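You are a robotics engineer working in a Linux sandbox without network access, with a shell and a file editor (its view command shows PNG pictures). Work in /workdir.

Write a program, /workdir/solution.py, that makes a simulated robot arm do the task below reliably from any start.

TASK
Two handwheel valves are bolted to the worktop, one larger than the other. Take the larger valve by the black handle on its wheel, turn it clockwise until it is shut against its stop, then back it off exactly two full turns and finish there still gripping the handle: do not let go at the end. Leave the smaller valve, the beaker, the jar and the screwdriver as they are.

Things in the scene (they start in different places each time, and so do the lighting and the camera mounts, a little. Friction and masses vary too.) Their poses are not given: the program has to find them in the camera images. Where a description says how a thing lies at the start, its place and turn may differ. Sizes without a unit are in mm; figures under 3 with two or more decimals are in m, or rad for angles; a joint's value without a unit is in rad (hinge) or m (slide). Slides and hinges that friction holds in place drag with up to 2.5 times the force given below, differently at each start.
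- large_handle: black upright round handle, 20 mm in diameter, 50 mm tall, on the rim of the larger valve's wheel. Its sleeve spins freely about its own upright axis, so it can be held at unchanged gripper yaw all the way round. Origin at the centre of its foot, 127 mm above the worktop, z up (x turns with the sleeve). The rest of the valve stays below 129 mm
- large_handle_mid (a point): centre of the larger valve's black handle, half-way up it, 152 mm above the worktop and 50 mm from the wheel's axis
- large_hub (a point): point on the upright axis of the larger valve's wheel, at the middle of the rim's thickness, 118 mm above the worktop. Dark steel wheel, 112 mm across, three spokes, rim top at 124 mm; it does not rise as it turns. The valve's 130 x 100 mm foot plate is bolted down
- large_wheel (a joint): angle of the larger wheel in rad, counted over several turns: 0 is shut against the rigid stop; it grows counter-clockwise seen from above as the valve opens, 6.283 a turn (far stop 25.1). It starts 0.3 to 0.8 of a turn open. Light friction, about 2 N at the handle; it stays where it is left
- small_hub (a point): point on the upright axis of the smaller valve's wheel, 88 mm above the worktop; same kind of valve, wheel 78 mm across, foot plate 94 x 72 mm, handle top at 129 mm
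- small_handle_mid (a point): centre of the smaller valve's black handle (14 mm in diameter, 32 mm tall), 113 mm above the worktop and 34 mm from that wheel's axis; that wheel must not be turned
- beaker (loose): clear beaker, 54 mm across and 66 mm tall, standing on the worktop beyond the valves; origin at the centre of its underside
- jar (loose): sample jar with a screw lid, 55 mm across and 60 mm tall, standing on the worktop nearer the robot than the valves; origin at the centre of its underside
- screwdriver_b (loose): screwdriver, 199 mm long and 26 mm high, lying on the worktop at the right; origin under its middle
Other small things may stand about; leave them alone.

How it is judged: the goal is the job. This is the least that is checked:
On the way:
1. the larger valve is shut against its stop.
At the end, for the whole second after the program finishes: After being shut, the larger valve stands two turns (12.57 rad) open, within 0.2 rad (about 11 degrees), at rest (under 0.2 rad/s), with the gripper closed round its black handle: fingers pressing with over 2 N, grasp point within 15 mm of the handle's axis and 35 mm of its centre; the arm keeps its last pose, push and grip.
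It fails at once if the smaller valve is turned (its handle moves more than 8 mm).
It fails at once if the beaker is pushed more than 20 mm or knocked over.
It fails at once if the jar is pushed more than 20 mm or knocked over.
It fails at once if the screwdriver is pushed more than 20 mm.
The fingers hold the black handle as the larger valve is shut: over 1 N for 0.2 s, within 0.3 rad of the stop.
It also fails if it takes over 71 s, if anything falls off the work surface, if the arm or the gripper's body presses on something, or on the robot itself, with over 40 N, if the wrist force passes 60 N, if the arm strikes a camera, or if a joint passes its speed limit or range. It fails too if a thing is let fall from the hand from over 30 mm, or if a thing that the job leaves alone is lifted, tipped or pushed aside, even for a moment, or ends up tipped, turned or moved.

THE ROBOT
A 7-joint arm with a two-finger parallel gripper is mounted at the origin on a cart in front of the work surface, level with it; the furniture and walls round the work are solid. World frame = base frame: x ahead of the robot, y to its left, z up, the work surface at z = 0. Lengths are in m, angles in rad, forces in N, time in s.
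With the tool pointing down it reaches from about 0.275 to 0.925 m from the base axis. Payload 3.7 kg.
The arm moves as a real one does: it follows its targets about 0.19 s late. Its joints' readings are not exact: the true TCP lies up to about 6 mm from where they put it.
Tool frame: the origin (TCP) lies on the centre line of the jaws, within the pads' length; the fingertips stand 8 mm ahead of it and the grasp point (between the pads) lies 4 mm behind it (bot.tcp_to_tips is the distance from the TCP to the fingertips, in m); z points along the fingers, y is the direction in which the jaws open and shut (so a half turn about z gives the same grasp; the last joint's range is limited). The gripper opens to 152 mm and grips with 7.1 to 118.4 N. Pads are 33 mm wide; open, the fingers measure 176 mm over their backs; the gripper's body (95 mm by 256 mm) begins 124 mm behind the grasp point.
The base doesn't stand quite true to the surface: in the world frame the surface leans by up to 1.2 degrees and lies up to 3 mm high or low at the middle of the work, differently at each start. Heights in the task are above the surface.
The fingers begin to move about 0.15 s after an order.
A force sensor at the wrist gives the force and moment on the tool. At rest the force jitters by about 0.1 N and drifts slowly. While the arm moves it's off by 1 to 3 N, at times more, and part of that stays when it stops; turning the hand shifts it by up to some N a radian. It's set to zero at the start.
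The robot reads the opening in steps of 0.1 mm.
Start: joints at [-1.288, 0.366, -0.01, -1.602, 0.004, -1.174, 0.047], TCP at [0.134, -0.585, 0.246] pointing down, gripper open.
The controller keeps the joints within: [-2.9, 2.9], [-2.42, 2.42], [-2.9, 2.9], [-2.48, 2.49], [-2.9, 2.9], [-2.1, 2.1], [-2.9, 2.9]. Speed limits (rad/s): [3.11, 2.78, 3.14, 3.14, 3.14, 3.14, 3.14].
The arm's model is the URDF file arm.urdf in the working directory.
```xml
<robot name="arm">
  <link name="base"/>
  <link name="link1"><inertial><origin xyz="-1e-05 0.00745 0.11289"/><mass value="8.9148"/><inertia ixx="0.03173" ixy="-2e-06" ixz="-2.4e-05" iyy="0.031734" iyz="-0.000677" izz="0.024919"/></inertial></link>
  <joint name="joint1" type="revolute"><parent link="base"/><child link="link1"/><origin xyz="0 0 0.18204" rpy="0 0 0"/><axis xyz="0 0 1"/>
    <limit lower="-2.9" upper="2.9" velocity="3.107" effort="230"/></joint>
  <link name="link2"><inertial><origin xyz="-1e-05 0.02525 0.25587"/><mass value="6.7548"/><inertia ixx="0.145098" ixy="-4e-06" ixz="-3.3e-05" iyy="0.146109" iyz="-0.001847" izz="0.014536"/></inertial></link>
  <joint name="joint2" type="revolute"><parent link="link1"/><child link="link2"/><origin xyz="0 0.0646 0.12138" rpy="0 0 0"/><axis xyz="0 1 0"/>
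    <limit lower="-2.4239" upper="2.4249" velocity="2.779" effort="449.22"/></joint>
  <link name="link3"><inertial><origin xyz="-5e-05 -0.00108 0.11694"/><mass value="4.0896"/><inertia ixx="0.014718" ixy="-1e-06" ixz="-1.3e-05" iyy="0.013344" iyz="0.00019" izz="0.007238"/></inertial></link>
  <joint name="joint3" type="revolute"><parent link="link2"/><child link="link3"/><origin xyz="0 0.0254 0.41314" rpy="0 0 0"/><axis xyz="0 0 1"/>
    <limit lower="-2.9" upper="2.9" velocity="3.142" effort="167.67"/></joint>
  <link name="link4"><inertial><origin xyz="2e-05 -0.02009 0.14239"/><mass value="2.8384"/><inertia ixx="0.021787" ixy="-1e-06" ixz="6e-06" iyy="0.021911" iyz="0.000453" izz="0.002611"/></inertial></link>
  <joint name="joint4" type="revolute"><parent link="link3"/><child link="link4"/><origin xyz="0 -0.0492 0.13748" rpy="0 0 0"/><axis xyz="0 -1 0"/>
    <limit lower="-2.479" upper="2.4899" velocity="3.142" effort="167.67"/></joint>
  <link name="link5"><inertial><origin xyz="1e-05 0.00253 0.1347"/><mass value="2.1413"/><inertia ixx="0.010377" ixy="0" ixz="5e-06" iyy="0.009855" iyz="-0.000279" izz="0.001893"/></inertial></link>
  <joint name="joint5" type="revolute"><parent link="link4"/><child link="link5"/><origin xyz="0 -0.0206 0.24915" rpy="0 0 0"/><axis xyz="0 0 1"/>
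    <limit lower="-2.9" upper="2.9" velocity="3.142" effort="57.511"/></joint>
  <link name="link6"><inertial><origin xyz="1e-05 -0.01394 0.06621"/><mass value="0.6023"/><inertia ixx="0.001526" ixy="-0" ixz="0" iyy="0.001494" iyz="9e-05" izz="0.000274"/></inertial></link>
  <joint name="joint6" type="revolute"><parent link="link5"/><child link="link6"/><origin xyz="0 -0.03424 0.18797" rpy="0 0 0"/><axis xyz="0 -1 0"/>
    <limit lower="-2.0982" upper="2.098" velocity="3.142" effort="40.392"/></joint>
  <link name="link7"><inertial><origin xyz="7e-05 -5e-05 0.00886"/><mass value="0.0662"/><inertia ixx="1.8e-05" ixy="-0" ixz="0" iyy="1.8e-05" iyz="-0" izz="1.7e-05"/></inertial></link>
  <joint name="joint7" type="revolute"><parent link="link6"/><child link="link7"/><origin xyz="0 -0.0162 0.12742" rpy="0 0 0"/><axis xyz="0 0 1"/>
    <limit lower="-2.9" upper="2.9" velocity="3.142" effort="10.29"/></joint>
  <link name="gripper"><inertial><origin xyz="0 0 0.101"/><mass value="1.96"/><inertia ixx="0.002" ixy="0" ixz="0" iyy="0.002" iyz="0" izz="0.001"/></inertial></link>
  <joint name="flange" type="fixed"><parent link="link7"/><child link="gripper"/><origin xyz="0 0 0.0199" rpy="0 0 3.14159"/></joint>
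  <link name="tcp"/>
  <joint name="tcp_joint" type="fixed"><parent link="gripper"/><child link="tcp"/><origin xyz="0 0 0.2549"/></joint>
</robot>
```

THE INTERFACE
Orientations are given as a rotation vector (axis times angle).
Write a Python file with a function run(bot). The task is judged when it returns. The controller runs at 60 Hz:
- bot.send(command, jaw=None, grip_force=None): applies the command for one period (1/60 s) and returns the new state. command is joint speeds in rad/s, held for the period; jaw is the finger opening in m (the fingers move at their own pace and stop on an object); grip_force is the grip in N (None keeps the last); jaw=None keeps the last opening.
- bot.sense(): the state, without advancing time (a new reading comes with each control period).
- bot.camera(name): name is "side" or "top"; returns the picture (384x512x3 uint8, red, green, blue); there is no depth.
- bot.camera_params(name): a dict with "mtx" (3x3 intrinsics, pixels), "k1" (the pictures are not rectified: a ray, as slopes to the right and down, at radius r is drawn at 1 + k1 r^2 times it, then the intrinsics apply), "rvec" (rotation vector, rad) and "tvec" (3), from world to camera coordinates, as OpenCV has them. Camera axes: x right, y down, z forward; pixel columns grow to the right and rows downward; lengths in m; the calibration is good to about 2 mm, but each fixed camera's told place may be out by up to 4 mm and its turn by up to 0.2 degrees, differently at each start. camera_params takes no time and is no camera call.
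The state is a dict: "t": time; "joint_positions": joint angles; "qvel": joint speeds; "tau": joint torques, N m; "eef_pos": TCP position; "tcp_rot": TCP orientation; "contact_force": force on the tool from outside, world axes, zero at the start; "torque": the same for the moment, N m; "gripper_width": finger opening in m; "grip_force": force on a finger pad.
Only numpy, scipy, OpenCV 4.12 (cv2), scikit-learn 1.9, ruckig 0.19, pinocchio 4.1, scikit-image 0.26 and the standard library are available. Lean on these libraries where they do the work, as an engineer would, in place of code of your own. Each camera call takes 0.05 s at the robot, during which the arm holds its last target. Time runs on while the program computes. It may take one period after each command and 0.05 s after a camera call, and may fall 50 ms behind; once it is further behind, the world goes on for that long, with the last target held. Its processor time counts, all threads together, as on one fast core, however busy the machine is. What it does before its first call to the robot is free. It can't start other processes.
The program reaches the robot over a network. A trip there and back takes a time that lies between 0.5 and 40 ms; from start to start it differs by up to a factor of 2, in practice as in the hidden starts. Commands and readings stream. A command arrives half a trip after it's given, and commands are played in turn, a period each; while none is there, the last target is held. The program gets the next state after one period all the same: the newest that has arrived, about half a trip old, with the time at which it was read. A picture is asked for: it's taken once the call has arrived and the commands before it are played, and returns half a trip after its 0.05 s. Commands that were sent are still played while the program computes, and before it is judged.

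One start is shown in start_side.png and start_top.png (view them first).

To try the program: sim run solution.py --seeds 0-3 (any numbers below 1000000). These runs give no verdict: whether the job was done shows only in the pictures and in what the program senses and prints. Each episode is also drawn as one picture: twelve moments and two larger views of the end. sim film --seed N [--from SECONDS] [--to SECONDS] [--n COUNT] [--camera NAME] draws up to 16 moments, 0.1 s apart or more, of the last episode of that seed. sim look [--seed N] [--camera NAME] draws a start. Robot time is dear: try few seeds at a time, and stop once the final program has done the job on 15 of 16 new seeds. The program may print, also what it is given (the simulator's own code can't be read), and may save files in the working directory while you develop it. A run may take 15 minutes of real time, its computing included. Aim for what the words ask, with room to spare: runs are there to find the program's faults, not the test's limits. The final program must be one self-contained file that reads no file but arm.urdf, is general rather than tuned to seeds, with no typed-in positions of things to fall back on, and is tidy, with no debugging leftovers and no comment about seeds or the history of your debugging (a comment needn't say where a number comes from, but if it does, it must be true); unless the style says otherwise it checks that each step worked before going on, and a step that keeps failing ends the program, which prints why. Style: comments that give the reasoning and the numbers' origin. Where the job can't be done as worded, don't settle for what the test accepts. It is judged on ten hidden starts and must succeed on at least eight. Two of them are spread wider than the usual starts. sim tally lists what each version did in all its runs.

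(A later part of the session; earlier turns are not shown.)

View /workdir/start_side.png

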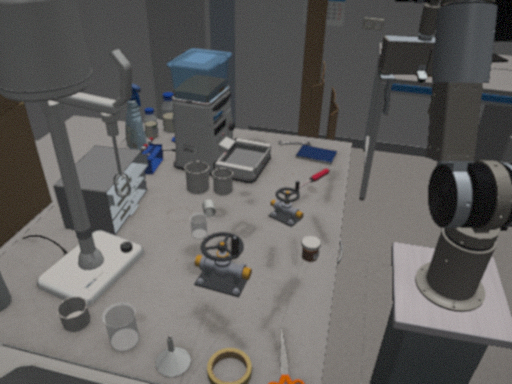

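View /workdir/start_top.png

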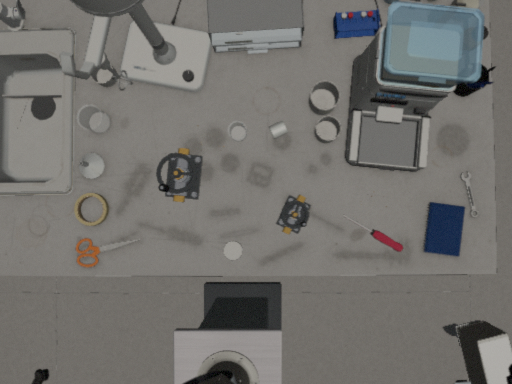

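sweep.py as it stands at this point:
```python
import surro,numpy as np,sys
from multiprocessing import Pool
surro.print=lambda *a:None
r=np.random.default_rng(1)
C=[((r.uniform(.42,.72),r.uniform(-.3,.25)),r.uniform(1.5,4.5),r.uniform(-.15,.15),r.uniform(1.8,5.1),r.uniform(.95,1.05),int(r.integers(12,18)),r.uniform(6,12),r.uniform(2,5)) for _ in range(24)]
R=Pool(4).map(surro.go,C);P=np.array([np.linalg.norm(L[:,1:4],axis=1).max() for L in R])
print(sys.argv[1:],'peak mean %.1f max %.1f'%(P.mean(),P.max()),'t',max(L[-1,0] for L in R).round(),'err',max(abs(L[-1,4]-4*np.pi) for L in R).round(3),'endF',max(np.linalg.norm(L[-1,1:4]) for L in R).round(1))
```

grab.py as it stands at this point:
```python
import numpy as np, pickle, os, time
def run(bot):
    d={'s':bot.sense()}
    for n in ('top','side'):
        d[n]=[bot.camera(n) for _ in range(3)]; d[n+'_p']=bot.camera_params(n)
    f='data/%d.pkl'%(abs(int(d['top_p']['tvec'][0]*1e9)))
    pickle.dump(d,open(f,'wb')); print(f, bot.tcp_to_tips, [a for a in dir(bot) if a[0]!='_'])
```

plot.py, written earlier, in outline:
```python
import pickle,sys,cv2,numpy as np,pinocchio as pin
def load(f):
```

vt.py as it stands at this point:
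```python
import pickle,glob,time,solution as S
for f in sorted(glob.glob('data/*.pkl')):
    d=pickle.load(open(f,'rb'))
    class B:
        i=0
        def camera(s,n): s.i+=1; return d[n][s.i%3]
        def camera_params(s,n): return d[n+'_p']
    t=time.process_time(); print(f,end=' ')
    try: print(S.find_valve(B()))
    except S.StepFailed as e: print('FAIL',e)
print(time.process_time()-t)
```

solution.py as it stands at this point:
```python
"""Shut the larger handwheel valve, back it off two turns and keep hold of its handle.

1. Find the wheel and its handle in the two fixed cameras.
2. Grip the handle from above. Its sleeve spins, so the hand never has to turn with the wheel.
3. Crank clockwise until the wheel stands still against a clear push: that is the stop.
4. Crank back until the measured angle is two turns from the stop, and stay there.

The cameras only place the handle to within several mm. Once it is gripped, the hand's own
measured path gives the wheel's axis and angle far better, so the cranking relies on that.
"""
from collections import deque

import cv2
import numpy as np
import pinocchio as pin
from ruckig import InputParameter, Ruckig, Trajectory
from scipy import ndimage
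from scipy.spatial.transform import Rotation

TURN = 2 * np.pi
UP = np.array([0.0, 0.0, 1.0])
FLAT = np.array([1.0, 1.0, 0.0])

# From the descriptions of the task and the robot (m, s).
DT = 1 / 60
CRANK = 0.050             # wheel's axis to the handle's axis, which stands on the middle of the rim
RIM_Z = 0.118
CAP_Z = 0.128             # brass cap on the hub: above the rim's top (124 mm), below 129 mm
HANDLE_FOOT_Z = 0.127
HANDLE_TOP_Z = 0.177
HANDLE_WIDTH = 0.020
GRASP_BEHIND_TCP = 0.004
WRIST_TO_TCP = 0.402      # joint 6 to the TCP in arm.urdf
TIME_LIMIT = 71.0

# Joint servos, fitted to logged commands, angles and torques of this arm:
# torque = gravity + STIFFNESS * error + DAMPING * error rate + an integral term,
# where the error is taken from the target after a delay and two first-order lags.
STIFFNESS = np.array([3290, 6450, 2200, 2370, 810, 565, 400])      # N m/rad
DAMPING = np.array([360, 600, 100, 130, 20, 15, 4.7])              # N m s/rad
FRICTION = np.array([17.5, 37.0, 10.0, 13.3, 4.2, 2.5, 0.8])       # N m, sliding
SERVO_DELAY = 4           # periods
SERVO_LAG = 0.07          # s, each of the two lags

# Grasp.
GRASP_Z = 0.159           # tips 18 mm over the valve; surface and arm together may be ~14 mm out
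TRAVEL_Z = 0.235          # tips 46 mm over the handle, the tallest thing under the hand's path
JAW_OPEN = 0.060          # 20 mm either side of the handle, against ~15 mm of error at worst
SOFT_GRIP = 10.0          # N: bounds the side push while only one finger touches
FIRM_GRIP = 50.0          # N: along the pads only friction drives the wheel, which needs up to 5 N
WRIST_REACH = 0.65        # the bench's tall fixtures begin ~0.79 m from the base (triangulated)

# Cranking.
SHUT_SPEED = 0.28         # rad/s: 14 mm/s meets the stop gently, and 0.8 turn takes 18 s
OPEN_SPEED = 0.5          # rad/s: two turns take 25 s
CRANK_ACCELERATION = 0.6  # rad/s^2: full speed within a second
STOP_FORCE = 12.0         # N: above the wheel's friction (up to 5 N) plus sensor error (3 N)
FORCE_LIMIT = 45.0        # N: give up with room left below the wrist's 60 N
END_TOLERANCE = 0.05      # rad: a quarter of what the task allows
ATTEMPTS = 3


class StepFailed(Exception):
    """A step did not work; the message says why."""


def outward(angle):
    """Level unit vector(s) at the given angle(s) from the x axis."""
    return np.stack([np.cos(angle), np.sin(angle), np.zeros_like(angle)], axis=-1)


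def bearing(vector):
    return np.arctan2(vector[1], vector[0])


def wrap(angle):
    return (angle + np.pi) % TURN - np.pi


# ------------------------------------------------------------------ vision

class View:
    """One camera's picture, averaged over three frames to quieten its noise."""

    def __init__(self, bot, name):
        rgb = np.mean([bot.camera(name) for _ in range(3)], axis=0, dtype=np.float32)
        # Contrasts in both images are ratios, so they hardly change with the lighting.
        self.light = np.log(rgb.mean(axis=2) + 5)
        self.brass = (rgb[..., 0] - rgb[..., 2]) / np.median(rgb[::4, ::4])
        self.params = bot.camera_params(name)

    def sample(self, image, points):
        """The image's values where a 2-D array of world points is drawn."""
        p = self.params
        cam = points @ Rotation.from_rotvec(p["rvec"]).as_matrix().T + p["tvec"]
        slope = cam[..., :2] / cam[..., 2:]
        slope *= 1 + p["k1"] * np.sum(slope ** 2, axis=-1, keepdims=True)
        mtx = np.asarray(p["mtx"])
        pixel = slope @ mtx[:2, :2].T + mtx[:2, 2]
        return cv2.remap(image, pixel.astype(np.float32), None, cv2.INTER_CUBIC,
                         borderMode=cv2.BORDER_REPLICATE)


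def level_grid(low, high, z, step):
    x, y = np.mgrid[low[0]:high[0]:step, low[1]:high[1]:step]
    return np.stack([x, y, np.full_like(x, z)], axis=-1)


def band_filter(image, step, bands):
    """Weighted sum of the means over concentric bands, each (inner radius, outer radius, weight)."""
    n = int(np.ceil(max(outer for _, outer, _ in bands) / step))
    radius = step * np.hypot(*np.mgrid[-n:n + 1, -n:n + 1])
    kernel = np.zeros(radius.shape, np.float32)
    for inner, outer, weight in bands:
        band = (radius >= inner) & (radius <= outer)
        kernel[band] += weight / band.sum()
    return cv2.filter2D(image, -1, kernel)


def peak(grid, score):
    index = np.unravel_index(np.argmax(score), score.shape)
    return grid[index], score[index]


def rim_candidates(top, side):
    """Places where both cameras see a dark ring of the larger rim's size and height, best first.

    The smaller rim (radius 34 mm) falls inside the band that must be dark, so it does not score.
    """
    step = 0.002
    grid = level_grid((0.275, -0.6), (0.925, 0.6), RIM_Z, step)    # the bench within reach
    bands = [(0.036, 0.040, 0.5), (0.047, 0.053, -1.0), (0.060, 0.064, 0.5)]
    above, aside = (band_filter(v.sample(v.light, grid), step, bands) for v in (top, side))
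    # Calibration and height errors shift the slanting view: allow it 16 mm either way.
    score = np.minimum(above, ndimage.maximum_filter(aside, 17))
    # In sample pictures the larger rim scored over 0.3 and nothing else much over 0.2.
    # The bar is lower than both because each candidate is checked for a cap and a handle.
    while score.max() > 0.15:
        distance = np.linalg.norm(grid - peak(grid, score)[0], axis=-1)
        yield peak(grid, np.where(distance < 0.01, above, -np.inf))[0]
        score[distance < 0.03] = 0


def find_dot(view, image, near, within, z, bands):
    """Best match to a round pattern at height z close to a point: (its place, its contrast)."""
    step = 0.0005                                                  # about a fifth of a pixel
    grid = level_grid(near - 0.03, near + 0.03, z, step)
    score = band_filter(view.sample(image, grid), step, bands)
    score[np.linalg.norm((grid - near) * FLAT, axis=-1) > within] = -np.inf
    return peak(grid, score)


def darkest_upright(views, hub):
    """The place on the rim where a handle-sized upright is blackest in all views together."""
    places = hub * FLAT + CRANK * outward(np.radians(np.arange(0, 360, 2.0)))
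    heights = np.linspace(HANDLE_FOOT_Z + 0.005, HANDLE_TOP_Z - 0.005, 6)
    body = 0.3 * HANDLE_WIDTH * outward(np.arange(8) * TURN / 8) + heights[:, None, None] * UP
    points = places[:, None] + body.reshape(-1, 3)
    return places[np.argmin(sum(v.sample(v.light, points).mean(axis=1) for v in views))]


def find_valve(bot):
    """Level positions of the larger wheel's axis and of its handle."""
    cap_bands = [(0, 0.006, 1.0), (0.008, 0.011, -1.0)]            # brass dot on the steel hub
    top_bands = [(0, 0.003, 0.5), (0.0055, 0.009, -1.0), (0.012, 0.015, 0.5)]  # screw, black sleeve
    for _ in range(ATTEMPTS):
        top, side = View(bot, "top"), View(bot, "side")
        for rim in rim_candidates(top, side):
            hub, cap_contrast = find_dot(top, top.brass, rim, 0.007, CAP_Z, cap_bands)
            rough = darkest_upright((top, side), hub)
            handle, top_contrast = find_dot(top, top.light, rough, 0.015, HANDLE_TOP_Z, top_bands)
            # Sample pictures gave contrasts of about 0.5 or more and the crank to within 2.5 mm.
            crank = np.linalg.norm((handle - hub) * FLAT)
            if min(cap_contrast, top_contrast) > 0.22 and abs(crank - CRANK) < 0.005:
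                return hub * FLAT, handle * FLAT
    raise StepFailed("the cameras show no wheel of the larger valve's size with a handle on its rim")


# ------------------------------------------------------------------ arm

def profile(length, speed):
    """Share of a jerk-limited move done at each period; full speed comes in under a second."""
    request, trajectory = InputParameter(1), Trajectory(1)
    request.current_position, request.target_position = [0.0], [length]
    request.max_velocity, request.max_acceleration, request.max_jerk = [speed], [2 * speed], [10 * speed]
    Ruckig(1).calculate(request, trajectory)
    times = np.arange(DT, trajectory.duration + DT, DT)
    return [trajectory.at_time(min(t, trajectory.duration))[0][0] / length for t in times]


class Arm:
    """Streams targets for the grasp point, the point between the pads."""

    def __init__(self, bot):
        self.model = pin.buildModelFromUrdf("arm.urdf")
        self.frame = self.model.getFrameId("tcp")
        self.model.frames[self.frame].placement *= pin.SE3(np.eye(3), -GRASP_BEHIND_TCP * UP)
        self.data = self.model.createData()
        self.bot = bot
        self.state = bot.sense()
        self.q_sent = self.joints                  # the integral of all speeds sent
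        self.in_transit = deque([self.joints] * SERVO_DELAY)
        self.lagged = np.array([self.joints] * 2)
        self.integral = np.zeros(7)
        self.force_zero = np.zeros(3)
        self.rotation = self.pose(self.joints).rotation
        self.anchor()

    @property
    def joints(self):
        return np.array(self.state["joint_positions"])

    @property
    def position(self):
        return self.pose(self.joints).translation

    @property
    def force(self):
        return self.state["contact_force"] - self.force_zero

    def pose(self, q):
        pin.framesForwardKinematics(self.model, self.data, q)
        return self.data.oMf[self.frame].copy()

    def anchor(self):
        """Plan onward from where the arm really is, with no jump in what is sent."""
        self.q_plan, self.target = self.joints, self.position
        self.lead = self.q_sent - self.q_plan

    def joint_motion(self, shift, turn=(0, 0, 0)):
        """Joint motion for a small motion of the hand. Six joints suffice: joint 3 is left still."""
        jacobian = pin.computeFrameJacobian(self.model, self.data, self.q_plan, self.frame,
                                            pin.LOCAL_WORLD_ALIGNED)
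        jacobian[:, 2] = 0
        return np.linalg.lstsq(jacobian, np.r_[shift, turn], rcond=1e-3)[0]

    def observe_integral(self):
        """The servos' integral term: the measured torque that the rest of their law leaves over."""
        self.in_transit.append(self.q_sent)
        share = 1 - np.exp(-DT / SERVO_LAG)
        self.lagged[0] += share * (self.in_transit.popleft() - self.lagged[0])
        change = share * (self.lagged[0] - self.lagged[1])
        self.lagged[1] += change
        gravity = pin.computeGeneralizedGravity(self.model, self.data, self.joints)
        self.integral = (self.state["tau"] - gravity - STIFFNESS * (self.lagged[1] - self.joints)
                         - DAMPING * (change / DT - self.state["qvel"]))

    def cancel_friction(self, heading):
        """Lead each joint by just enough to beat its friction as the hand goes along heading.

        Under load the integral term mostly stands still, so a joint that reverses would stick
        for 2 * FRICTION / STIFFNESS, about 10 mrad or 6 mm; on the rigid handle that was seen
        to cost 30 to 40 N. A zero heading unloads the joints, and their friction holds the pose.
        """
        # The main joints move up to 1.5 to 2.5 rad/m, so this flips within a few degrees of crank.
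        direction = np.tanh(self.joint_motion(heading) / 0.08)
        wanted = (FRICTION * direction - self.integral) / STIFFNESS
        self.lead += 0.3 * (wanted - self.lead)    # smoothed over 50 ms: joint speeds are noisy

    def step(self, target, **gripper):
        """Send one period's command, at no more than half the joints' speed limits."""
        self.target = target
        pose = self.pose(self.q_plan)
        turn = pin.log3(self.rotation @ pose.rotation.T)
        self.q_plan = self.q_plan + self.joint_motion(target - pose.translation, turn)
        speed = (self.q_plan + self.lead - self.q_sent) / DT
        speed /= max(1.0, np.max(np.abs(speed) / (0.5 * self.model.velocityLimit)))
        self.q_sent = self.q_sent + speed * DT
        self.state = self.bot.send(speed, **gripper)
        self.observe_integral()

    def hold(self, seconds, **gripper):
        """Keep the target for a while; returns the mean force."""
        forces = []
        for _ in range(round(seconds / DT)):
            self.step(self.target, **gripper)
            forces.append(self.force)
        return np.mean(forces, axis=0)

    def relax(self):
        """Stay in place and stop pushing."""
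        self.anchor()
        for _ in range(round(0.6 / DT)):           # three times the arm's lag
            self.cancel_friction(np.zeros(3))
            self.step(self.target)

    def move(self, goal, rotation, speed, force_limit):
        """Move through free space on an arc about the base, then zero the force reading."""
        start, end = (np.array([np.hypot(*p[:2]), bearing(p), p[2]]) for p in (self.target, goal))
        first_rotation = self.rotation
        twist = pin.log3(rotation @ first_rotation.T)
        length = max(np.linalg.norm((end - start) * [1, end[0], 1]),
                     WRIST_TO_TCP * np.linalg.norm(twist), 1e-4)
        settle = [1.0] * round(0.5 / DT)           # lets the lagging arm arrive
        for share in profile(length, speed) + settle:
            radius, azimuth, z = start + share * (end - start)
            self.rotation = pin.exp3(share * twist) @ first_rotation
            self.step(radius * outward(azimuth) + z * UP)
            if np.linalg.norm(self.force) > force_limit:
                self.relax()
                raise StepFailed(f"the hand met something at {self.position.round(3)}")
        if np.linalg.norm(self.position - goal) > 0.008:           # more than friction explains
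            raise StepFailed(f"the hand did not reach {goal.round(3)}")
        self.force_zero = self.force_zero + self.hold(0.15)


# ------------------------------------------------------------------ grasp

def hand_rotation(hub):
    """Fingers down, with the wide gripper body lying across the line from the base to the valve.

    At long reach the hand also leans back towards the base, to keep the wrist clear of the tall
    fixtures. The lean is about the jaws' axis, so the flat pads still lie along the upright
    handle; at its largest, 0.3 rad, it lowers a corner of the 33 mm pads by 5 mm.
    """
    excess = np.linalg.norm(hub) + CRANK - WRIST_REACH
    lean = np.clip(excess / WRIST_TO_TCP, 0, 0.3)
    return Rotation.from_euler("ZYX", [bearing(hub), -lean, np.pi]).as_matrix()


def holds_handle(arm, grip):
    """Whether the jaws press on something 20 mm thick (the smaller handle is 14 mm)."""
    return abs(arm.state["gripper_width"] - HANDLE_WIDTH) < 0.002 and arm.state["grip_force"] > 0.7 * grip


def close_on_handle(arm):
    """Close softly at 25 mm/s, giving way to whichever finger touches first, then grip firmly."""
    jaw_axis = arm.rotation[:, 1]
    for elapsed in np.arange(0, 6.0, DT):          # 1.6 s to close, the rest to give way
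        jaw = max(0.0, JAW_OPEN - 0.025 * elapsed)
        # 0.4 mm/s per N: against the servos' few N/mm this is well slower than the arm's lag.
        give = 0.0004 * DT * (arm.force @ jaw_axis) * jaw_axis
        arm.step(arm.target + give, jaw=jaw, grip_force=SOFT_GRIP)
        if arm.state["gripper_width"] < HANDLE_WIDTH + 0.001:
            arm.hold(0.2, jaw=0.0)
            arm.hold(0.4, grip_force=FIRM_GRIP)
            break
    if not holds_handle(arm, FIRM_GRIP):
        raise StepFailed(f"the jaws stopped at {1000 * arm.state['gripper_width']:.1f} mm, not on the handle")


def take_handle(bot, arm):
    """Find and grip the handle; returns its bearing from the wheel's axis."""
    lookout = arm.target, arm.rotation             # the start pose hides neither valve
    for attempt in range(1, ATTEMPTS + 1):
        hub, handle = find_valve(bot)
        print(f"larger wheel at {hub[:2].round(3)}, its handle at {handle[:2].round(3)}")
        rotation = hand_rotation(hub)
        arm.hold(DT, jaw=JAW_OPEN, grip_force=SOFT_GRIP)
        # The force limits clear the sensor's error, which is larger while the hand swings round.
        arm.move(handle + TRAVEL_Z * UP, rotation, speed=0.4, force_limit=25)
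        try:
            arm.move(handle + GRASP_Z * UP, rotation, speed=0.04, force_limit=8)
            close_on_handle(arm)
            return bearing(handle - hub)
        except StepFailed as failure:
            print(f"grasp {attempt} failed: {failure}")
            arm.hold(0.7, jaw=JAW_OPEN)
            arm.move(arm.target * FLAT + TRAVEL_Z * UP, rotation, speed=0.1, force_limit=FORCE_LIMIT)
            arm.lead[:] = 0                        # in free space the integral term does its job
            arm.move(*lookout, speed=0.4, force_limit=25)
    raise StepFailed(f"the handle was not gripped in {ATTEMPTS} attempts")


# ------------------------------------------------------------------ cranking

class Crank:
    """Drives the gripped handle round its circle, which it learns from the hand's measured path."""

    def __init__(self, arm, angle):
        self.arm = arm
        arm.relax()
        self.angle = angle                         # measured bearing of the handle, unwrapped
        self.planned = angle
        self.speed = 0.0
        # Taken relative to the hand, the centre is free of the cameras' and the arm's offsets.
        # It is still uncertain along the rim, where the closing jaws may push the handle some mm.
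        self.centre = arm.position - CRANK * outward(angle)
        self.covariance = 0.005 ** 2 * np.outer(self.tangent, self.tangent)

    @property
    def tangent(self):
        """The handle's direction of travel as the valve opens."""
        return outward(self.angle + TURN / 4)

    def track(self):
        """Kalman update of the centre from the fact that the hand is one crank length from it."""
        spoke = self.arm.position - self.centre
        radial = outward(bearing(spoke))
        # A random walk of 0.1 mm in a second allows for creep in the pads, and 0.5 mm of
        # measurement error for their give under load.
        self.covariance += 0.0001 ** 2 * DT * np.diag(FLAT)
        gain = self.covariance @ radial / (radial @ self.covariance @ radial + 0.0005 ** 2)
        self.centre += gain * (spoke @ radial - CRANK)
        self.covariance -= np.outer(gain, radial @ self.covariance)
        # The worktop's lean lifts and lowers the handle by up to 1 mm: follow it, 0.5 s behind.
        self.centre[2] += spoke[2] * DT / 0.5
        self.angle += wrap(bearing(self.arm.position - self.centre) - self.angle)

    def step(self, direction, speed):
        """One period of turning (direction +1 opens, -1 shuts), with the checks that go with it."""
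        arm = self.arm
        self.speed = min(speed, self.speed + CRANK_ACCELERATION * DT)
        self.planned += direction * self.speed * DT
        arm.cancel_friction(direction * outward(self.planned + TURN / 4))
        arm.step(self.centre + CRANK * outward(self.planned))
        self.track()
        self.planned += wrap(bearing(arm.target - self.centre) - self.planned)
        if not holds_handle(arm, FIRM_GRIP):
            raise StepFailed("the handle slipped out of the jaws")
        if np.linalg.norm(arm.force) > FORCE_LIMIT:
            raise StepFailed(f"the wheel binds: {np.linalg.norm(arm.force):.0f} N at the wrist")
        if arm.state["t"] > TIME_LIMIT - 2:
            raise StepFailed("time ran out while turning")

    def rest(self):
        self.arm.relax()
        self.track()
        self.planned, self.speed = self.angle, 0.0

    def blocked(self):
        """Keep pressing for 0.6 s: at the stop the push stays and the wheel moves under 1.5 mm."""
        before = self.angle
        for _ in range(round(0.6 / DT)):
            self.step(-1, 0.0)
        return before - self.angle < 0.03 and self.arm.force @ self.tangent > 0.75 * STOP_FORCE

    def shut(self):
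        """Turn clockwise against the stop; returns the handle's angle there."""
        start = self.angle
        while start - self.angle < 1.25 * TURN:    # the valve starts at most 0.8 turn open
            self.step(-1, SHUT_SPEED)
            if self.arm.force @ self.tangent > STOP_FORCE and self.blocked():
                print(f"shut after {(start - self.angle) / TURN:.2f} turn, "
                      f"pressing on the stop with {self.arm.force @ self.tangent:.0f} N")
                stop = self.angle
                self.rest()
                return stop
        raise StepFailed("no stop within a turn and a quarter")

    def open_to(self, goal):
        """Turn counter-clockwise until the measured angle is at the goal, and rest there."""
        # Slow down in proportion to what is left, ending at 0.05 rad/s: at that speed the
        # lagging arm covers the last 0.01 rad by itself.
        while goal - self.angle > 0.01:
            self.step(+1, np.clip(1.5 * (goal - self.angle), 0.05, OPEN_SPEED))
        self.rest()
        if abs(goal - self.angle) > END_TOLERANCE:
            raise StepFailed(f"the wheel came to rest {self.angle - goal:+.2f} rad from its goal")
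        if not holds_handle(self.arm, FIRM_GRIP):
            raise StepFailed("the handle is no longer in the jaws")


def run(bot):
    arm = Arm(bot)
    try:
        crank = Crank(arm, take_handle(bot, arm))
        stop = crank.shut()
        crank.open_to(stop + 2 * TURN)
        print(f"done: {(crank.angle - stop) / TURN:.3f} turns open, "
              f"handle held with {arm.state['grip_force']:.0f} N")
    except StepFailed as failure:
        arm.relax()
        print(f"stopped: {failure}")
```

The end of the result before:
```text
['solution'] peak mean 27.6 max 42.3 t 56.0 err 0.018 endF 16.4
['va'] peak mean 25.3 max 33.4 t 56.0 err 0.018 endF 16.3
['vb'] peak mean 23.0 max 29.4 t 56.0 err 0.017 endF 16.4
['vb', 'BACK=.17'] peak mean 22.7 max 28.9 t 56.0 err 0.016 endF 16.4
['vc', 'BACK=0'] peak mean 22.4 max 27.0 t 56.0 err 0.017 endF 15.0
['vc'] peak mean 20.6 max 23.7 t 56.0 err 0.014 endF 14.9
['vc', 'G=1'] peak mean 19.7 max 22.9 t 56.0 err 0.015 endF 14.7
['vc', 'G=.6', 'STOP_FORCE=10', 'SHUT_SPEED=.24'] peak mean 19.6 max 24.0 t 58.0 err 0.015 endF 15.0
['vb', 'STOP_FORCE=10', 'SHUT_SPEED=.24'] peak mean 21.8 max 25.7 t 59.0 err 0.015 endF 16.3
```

```bash
cd /workdir; export OMP_NUM_THREADS=1 OPENBLAS_NUM_THREADS=1
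python3 - <<'E'
s=open('solution.py').read()
def rep(a,b):
    global s
    assert s.count(a)==1,a
    s=s.replace(a,b)
rep("""                stop = self.angle
                self.rest()
                return stop
""","""                return self.angle
""")
rep("""        before = self.angle
        for _ in""","""        before = self.angle
        # The plan runs 0.19 s ahead of the arm; taking half of that back keeps the push moderate.
        self.planned += 0.095 * self.speed
        for _ in""")
rep("""    def rest(self):
        self.arm.relax()
        self.track()
        self.planned, self.speed = self.angle, 0.0

""","")
rep("""        # Slow down in proportion""","""        # Hurry only if a repeated grasp has used up time, keeping 6 s in hand for the ending.
        time_left = max(TIME_LIMIT - 6 - self.arm.state["t"], DT)
        cruise = np.clip((goal - self.angle) / time_left, OPEN_SPEED, 2 * OPEN_SPEED)
        # Slow down in proportion""")
rep("""0.05, OPEN_SPEED))
        self.rest()
""","""0.05, cruise))
        self.arm.relax()
        self.track()
""")
rep('''    def joint_motion(self''','''    def jacobian(self):
        return pin.computeFrameJacobian(self.model, self.data, self.q_plan, self.frame,
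                                        pin.LOCAL_WORLD_ALIGNED)

    def joint_motion(self''')
rep("""        jacobian = pin.computeFrameJacobian(self.model, self.data, self.q_plan, self.frame,
                                            pin.LOCAL_WORLD_ALIGNED)
""","""        jacobian = self.jacobian()
""")
rep("""        wanted = (FRICTION * direction - self.integral) / STIFFNESS
""","""        # Force across the heading does no work, so give way to it. Feeding back only half of
        # it keeps the loop gain below one, which is stable despite the arm's lag.
        side_load = self.force - heading * (heading @ self.force)
        give = 0.5 * self.jacobian()[:3].T @ side_load
        wanted = (FRICTION * direction + give - self.integral) / STIFFNESS
""")
rep("""            arm.move(arm.target * FLAT + TRAVEL_Z * UP, rotation, speed=0.1, force_limit=FORCE_LIMIT)
            arm.lead[:] = 0                        # in free space the integral term does its job
""","""            arm.move(arm.target * FLAT + TRAVEL_Z * UP, rotation, speed=0.1, force_limit=FORCE_LIMIT)
""")
rep("""        first_rotation = self.rotation
""","""        self.lead = np.zeros(7)                    # unloaded, the integral term beats the friction
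        first_rotation = self.rotation
""")
open('solution.py','w').write(s)
E
python3 sweep.py solution; python3 sweep.py solution OPEN_SPEED=1.0
cat solution.py wrap.txt > dev.py; sim run dev.py --seeds 0-2
cat solution.py - wrap.txt > spoil.py <<'E'

_fv=find_valve; _n=[0]
def find_valve(bot):
    hub,h=_fv(bot); _n[0]+=1
    if _n[0]==1: h=h+0.033*hand_rotation(hub)[:,1]
    return hub,h
E
sim run spoil.py --seeds 11
```

```text
['solution'] peak mean 20.9 max 24.0 t 56.0 err 0.016 endF 14.8
['solution', 'OPEN_SPEED=1.0'] peak mean 23.3 max 26.4 t 44.0 err 0.013 endF 14.6
seed 0: ran (57.26 s, 0.16 s of it while the program computed)
  peaks (forces smoothed over 0.04 s; joint_speed as a share of its limit): {'wrist_N': 17.34, 'joint_speed': 0.22}
  printed:
    larger wheel at [0.599 0.174], its handle at [0.575 0.127]
    shut after 0.77 turn, pressing on the stop with 16 N
    done: 1.999 turns open, handle held with 50 N
    logs/94221599.pkl
seed 1: ran (45.51 s, 0.14 s of it while the program computed)
  peaks (forces smoothed over 0.04 s; joint_speed as a share of its limit): {'wrist_N': 19.11, 'joint_speed': 0.26}
  printed:
    larger wheel at [ 0.471 -0.244], its handle at [ 0.424 -0.231]
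    shut after 0.31 turn, pressing on the stop with 15 N
    done: 1.999 turns open, handle held with 50 N
    logs/102056723.pkl
seed 2: ran (53.78 s, 0.15 s of it while the program computed)
  peaks (forces smoothed over 0.04 s; joint_speed as a share of its limit): {'wrist_N': 19.05, 'joint_speed': 0.24}
  printed:
    larger wheel at [0.57  0.045], its handle at [0.523 0.06 ]
    shut after 0.64 turn, pressing on the stop with 16 N
    done: 1.999 turns open, handle held with 50 N
    logs/88161262.pkl
seed 0 drawn, picture: /workdir/pics/film_19_0.png
seed 1 drawn, picture: /workdir/pics/film_19_1.png
seed 2 drawn, picture: /workdir/pics/film_19_2.png
3 run
seed 11: ran (67.58 s, 0.23 s of it while the program computed)
  peaks (forces smoothed over 0.04 s; joint_speed as a share of its limit): {'wrist_N': 59.78, 'joint_speed': 0.22}
  printed:
    larger wheel at [0.576 0.246], its handle at [0.54  0.228]
    grasp 1 failed: the hand met something at [0.541 0.228 0.18 ]
    larger wheel at [0.576 0.246], its handle at [0.527 0.259]
    shut after 0.62 turn, pressing on the stop with 16 N
    done: 1.999 turns open, handle held with 50 N
    logs/107920886.pkl
seed 11 drawn, picture: /workdir/pics/film_20_11.png
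1 run
```

```bash
cd /workdir; python3 - <<'E'
s=open('solution.py').read()
s=s.replace("TRAVEL_Z = 0.235          # tips 46 mm","TRAVEL_Z = 0.222          # tips 33 mm")
s=s.replace("""            arm.move(handle + GRASP_Z * UP, rotation, speed=0.04, force_limit=8)""","""            # Slowly: should a finger land on the handle, the lagging arm presses on for only 3 mm.
            arm.move(handle + GRASP_Z * UP, rotation, speed=0.016, force_limit=8)""")
open('solution.py','w').write(s)
t=open('spoil.py').read();open('spoil.py','w').write(s+t[t.index('\n_fv='):])
E
sim run spoil.py --seeds 11; sim run grab.py --seeds 20-43 >/dev/null
cat > vt2.py <<'E'
import pickle,glob,numpy as np,cv2,solution as S
r=np.random.default_rng(0);T=[];fd=S.find_dot;sc=[]
def f2(*a):o=fd(*a);sc.append(o[1]);return o
S.find_dot=f2
for f in sorted(glob.glob('data/*.pkl')):
    d=pickle.load(open(f,'rb'))
    class B:
        i=0
        def __init__(s,g=1,n=0):s.g=g;s.n=n
        def camera(s,n): s.i+=1; return np.clip(d[n][s.i%3]*s.g+r.normal(0,1,(384,512,3))*s.n,0,255).astype('uint8')
        def camera_params(s,n): return d[n+'_p']
    try:
        sc.clear();hub,h=S.find_valve(B());print(f,hub[:2].round(3),'%.1f'%(1e3*np.linalg.norm(h-hub)),np.round(sc,2),end=' ')
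        print([round(1e3*np.linalg.norm(S.find_valve(B(g,3))[1]-h)) for g in(.5,1.7)])
    except S.StepFailed as e: print(f,'FAIL');continue
    row=[]
    for n in('top','side'):
        v=S.View(B(),n);U,V=np.meshgrid(np.arange(512.),np.arange(384.));P=np.array([[hub+.128*S.UP,h+.177*S.UP]]);uv=np.c_[v.sample(U,P)[0],v.sample(V,P)[0]];o=uv[0].astype(int)-33
        im=cv2.resize(d[n][0][o[1]:o[1]+66,o[0]:o[0]+66,::-1],None,fx=3,fy=3)
        for a in uv:cv2.circle(im,tuple(((a-o+.5)*3).astype(int).tolist()),2,(0,0,255),-1)
        row.append(im)
    T.append(np.hstack(row))
T+=[T[0]*0]*(-len(T)%4);cv2.imwrite('m.png',np.vstack([np.hstack(T[i:i+4]) for i in range(0,len(T),4)]))
E
python3 vt2.py
cat > pad.py <<'E'
from plot import *;import glob
from scipy.optimize import least_squares as ls
for f in glob.glob('logs/*'):
    d=load(f);k=np.where(d['grip_force']>45)[0][90:];P=d['eef_pos'][k];n=np.linalg.svd(P-P.mean(0),full_matrices=False)[2][2];R=cv2.Rodrigues(d['tcp_rot'][k[-1]])[0]
    Rs=np.array([cv2.Rodrigues(a)[0] for a in d['tcp_rot'][k]]);F=d['contact_force'][k];M=(d['torque'][k]-np.cross(.2549*Rs[:,:,2],F))@n
    c=np.linalg.lstsq(np.c_[np.cross(R[:,0],F)@n,np.cross(R[:,1],F)@n,np.ones(len(k))],M,rcond=None)[0]
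    cs=[np.r_[ls(lambda c:np.linalg.norm(p[:,:2]-c,axis=1)*1e3-50,p[:,:2].mean(0)).x,p[:,2].mean()] for p in(P[-1600:-846],P[-846:-92])]
    print(f,'handle in tool xy mm',(1e3*c[:2]).round(1),'drift turn1->2 mm',(1e3*(cs[1]-cs[0])).round(2))
E
python3 pad.py
```

View /workdir/m.png

View /workdir/pics/film_19_2.png

```text
seed 11: ran (68.51 s, 0.24 s of it while the program computed)
  peaks (forces smoothed over 0.04 s; joint_speed as a share of its limit): {'wrist_N': 23.85, 'joint_speed': 0.22}
  printed:
    larger wheel at [0.576 0.246], its handle at [0.54  0.228]
    grasp 1 failed: the hand met something at [0.541 0.228 0.181]
    larger wheel at [0.576 0.246], its handle at [0.527 0.258]
    shut after 0.62 turn, pressing on the stop with 16 N
    done: 1.999 turns open, handle held with 50 N
    logs/107920886.pkl
seed 11 drawn, picture: /workdir/pics/film_21_11.png
1 run
data/102946173.pkl [0.475 0.166] 48.9 [0.55 0.56] [0, 0]
data/103727213.pkl [0.528 0.099] 48.7 [0.58 0.92] [0, 1]
data/105247989.pkl [ 0.499 -0.092] 48.8 [0.51 0.62] [0, 0]
data/107252586.pkl [ 0.47  -0.146] 49.1 [0.53 0.86] [0, 0]
data/110013490.pkl [0.668 0.124] 50.7 [0.54 0.6 ] [1, 0]
data/110531411.pkl [ 0.599 -0.19 ] 51.8 [0.54 0.81] [0, 0]
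data/110984839.pkl [0.528 0.118] 51.3 [0.54 0.73] [1, 0]
data/111845301.pkl FAIL
data/112728305.pkl [ 0.542 -0.042] 49.7 [0.59 0.76] [0, 0]
data/112838192.pkl [ 0.554 -0.296] 49.3 [0.46 0.53] [0, 0]
data/115255585.pkl [ 0.481 -0.105] 49.1 [0.56 1.02] [0, 0]
data/115452123.pkl [ 0.468 -0.158] 50.2 [0.57 0.79] [0, 1]
data/128338440.pkl [0.594 0.16 ] 49.1 [0.53 0.51] [0, 0]
data/129312292.pkl [0.481 0.197] 51.0 [0.53 0.51] [1, 0]
data/133156926.pkl [0.436 0.162] 48.4 [0.53 0.57] [0, 0]
data/135064447.pkl [ 0.669 -0.019] 51.4 [0.58 0.82] [1, 0]
data/141357305.pkl [0.642 0.172] 49.6 [0.6  0.88] [1, 0]
data/87602834.pkl [ 0.488 -0.234] 48.5 [0.55 1.09] [0, 0]
data/88840879.pkl [ 0.548 -0.214] 49.7 [0.57 0.77] [0, 0]
data/90844498.pkl [0.614 0.029] 51.8 [0.58 0.84] [0, 1]
data/91472516.pkl [0.497 0.067] 48.9 [0.48 0.65] [0, 0]
data/92037611.pkl [ 0.442 -0.159] 48.7 [0.51 0.85] [0, 0]
data/95975581.pkl [0.584 0.102] 50.7 [0.54 0.63] [0, 0]
data/96733111.pkl [0.52  0.078] 50.6 [0.47 0.5 ] [0, 0]
data/s0.pkl [0.599 0.174] 52.5 [0.62 0.85] [1, 0]
data/s1.pkl [ 0.471 -0.244] 48.3 [0.56 1.01] [0, 0]
data/s10.pkl [0.604 0.092] 51.1 [0.57 0.55] [0, 0]
data/s11.pkl [0.576 0.246] 50.1 [0.57 0.99] [0, 0]
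data/s2.pkl [0.57  0.045] 49.4 [0.61 1.  ] [1, 1]
data/s3.pkl [ 0.571 -0.283] 52.1 [0.58 0.71] [1, 0]
data/s4.pkl [0.684 0.128] 49.5 [0.57 0.77] [1, 0]
data/s5.pkl [ 0.599 -0.084] 50.2 [0.56 0.72] [0, 0]
data/s6.pkl [0.53  0.165] 49.5 [0.49 0.65] [0, 0]
data/s7.pkl [ 0.622 -0.094] 51.3 [0.59 0.79] [0, 0]
data/s8.pkl [0.552 0.14 ] 50.2 [0.55 0.77] [1, 0]
data/s9.pkl [ 0.576 -0.015] 50.0 [0.53 0.9 ] [1, 0]
logs/107920886.pkl handle in tool xy mm [ 6.8 -0.2] drift turn1->2 mm [ 0.02  0.04 -0.02]
logs/94221599.pkl handle in tool xy mm [-5.   0.4] drift turn1->2 mm [0.   0.01 0.  ]
logs/102056723.pkl handle in tool xy mm [ 1.7 -0.5] drift turn1->2 mm [-0.01 -0.01 -0.  ]
logs/88161262.pkl handle in tool xy mm [-4.1  0.4] drift turn1->2 mm [-0.  0.  0.]
logs/94568663.pkl handle in tool xy mm [9. 0.] drift turn1->2 mm [0. 0. 0.]
logs/96343024.pkl handle in tool xy mm [-0.1  0.2] drift turn1->2 mm [ 0.01  0.01 -0.01]
```

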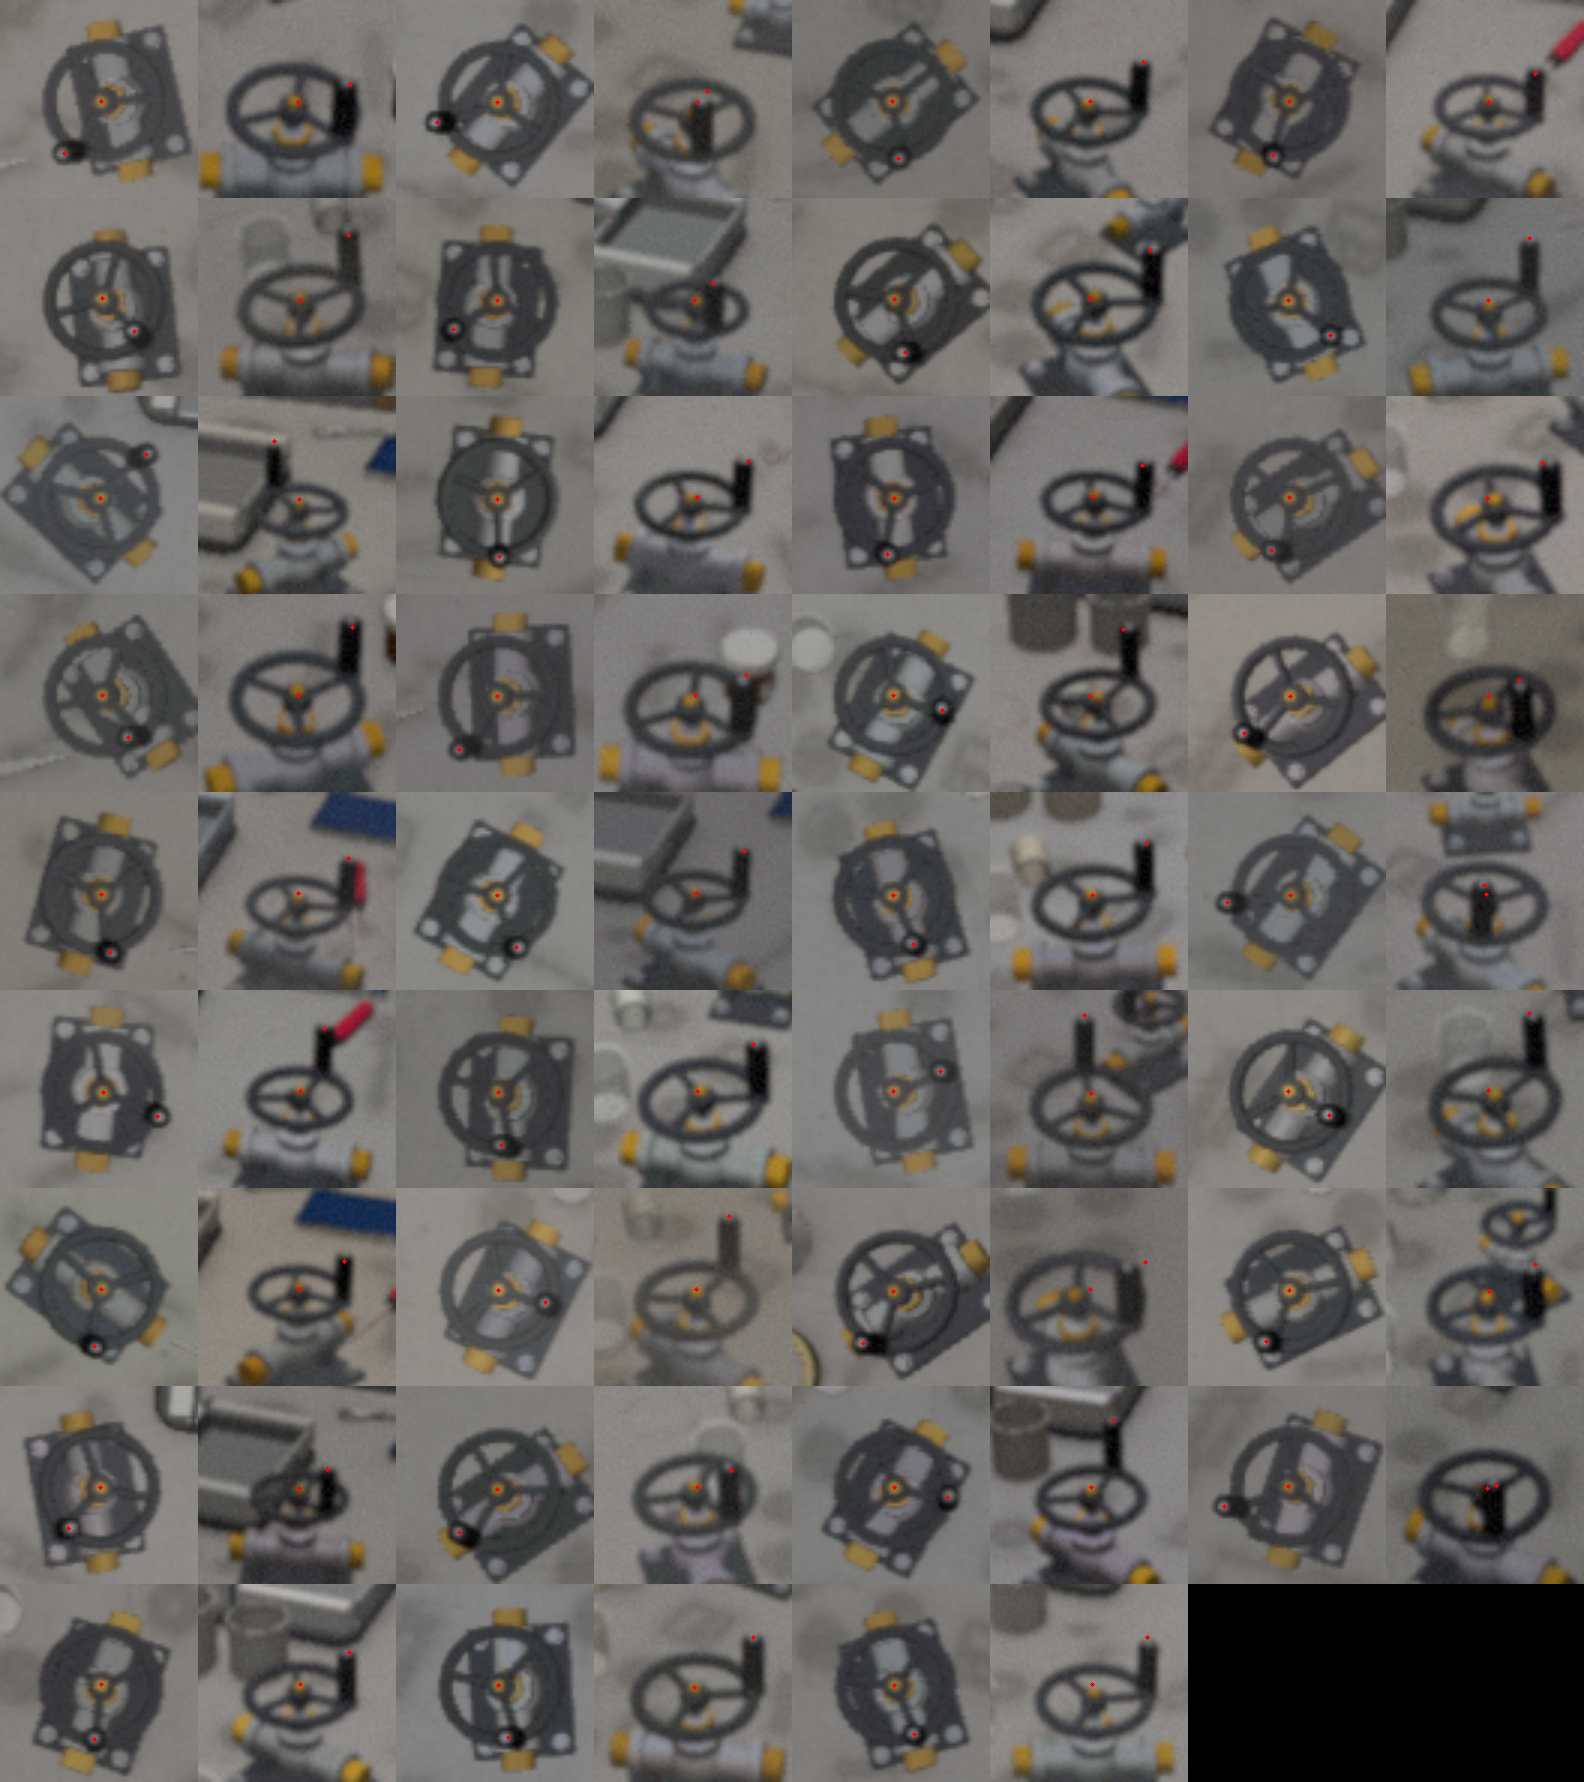

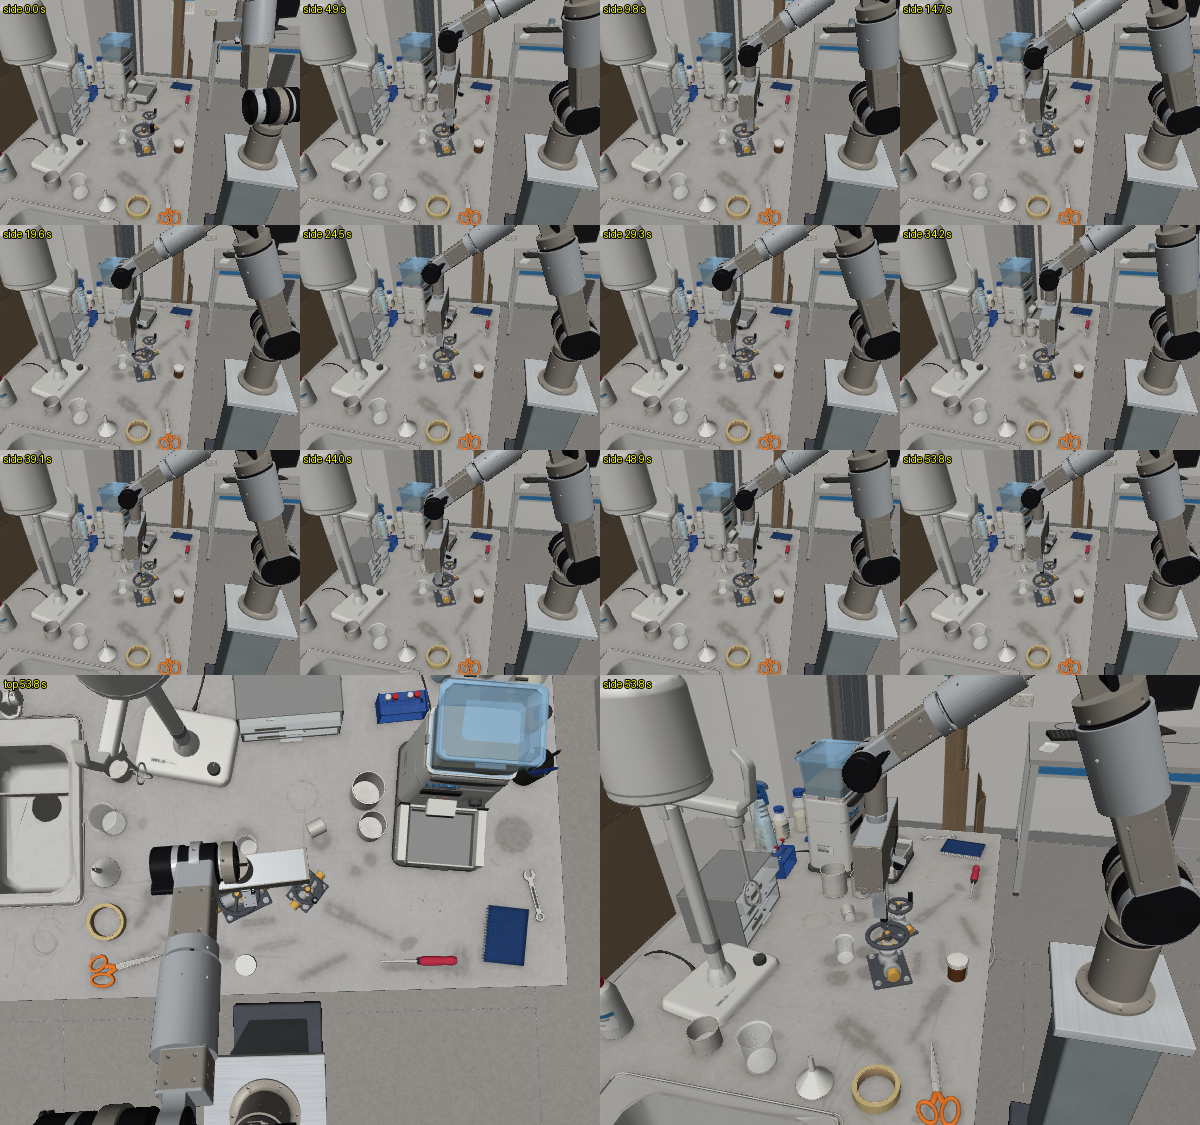

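```bash
cd /workdir; cat > vf.py <<'E'
import pickle,numpy as np,cv2,solution as S
d=pickle.load(open('data/111845301.pkl','rb'))
class B:
    i=0
    def camera(s,n): s.i+=1; return d[n][s.i%3]
    def camera_params(s,n): return d[n+'_p']
pk=S.peak
def p2(*a):o=pk(*a);print(o);return o
S.peak=p2
try:S.find_valve(B())
except Exception as e:print(e)
cv2.imwrite('m.png',np.vstack([cv2.resize(np.clip(np.mean(d[n],0)*1.5,0,255).astype('uint8')[100:300,90:400,::-1],None,fx=4,fy=4,interpolation=cv2.INTER_CUBIC) for n in('top','side')]))
E
python3 vf.py | head -12
```

View /workdir/m.png

```text
(array([0.615, 0.088, 0.118]), np.float32(0.42251012))
(array([0.615, 0.088, 0.118]), np.float32(0.42251012))
(array([0.6155, 0.087 , 0.128 ]), np.float32(0.5039875))
(array([0.55693692, 0.10578187, 0.177     ]), np.float32(0.24258952))
(array([ 0.803, -0.566,  0.118]), np.float32(0.21516792))
(array([ 0.803, -0.566,  0.118]), np.float32(0.21516792))
(array([ 0.8035, -0.561 ,  0.128 ]), np.float32(0.007149606))
(array([ 0.80672642, -0.52227391,  0.177     ]), np.float32(0.24127197))
(array([ 0.809, -0.536,  0.118]), np.float32(0.18591942))
(array([ 0.811, -0.536,  0.118]), np.float32(0.18638393))
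(array([ 0.8085, -0.5325,  0.128 ]), np.float32(0.010675482))
(array([ 0.81124497, -0.46953046,  0.177     ]), np.float32(0.26112995))
```

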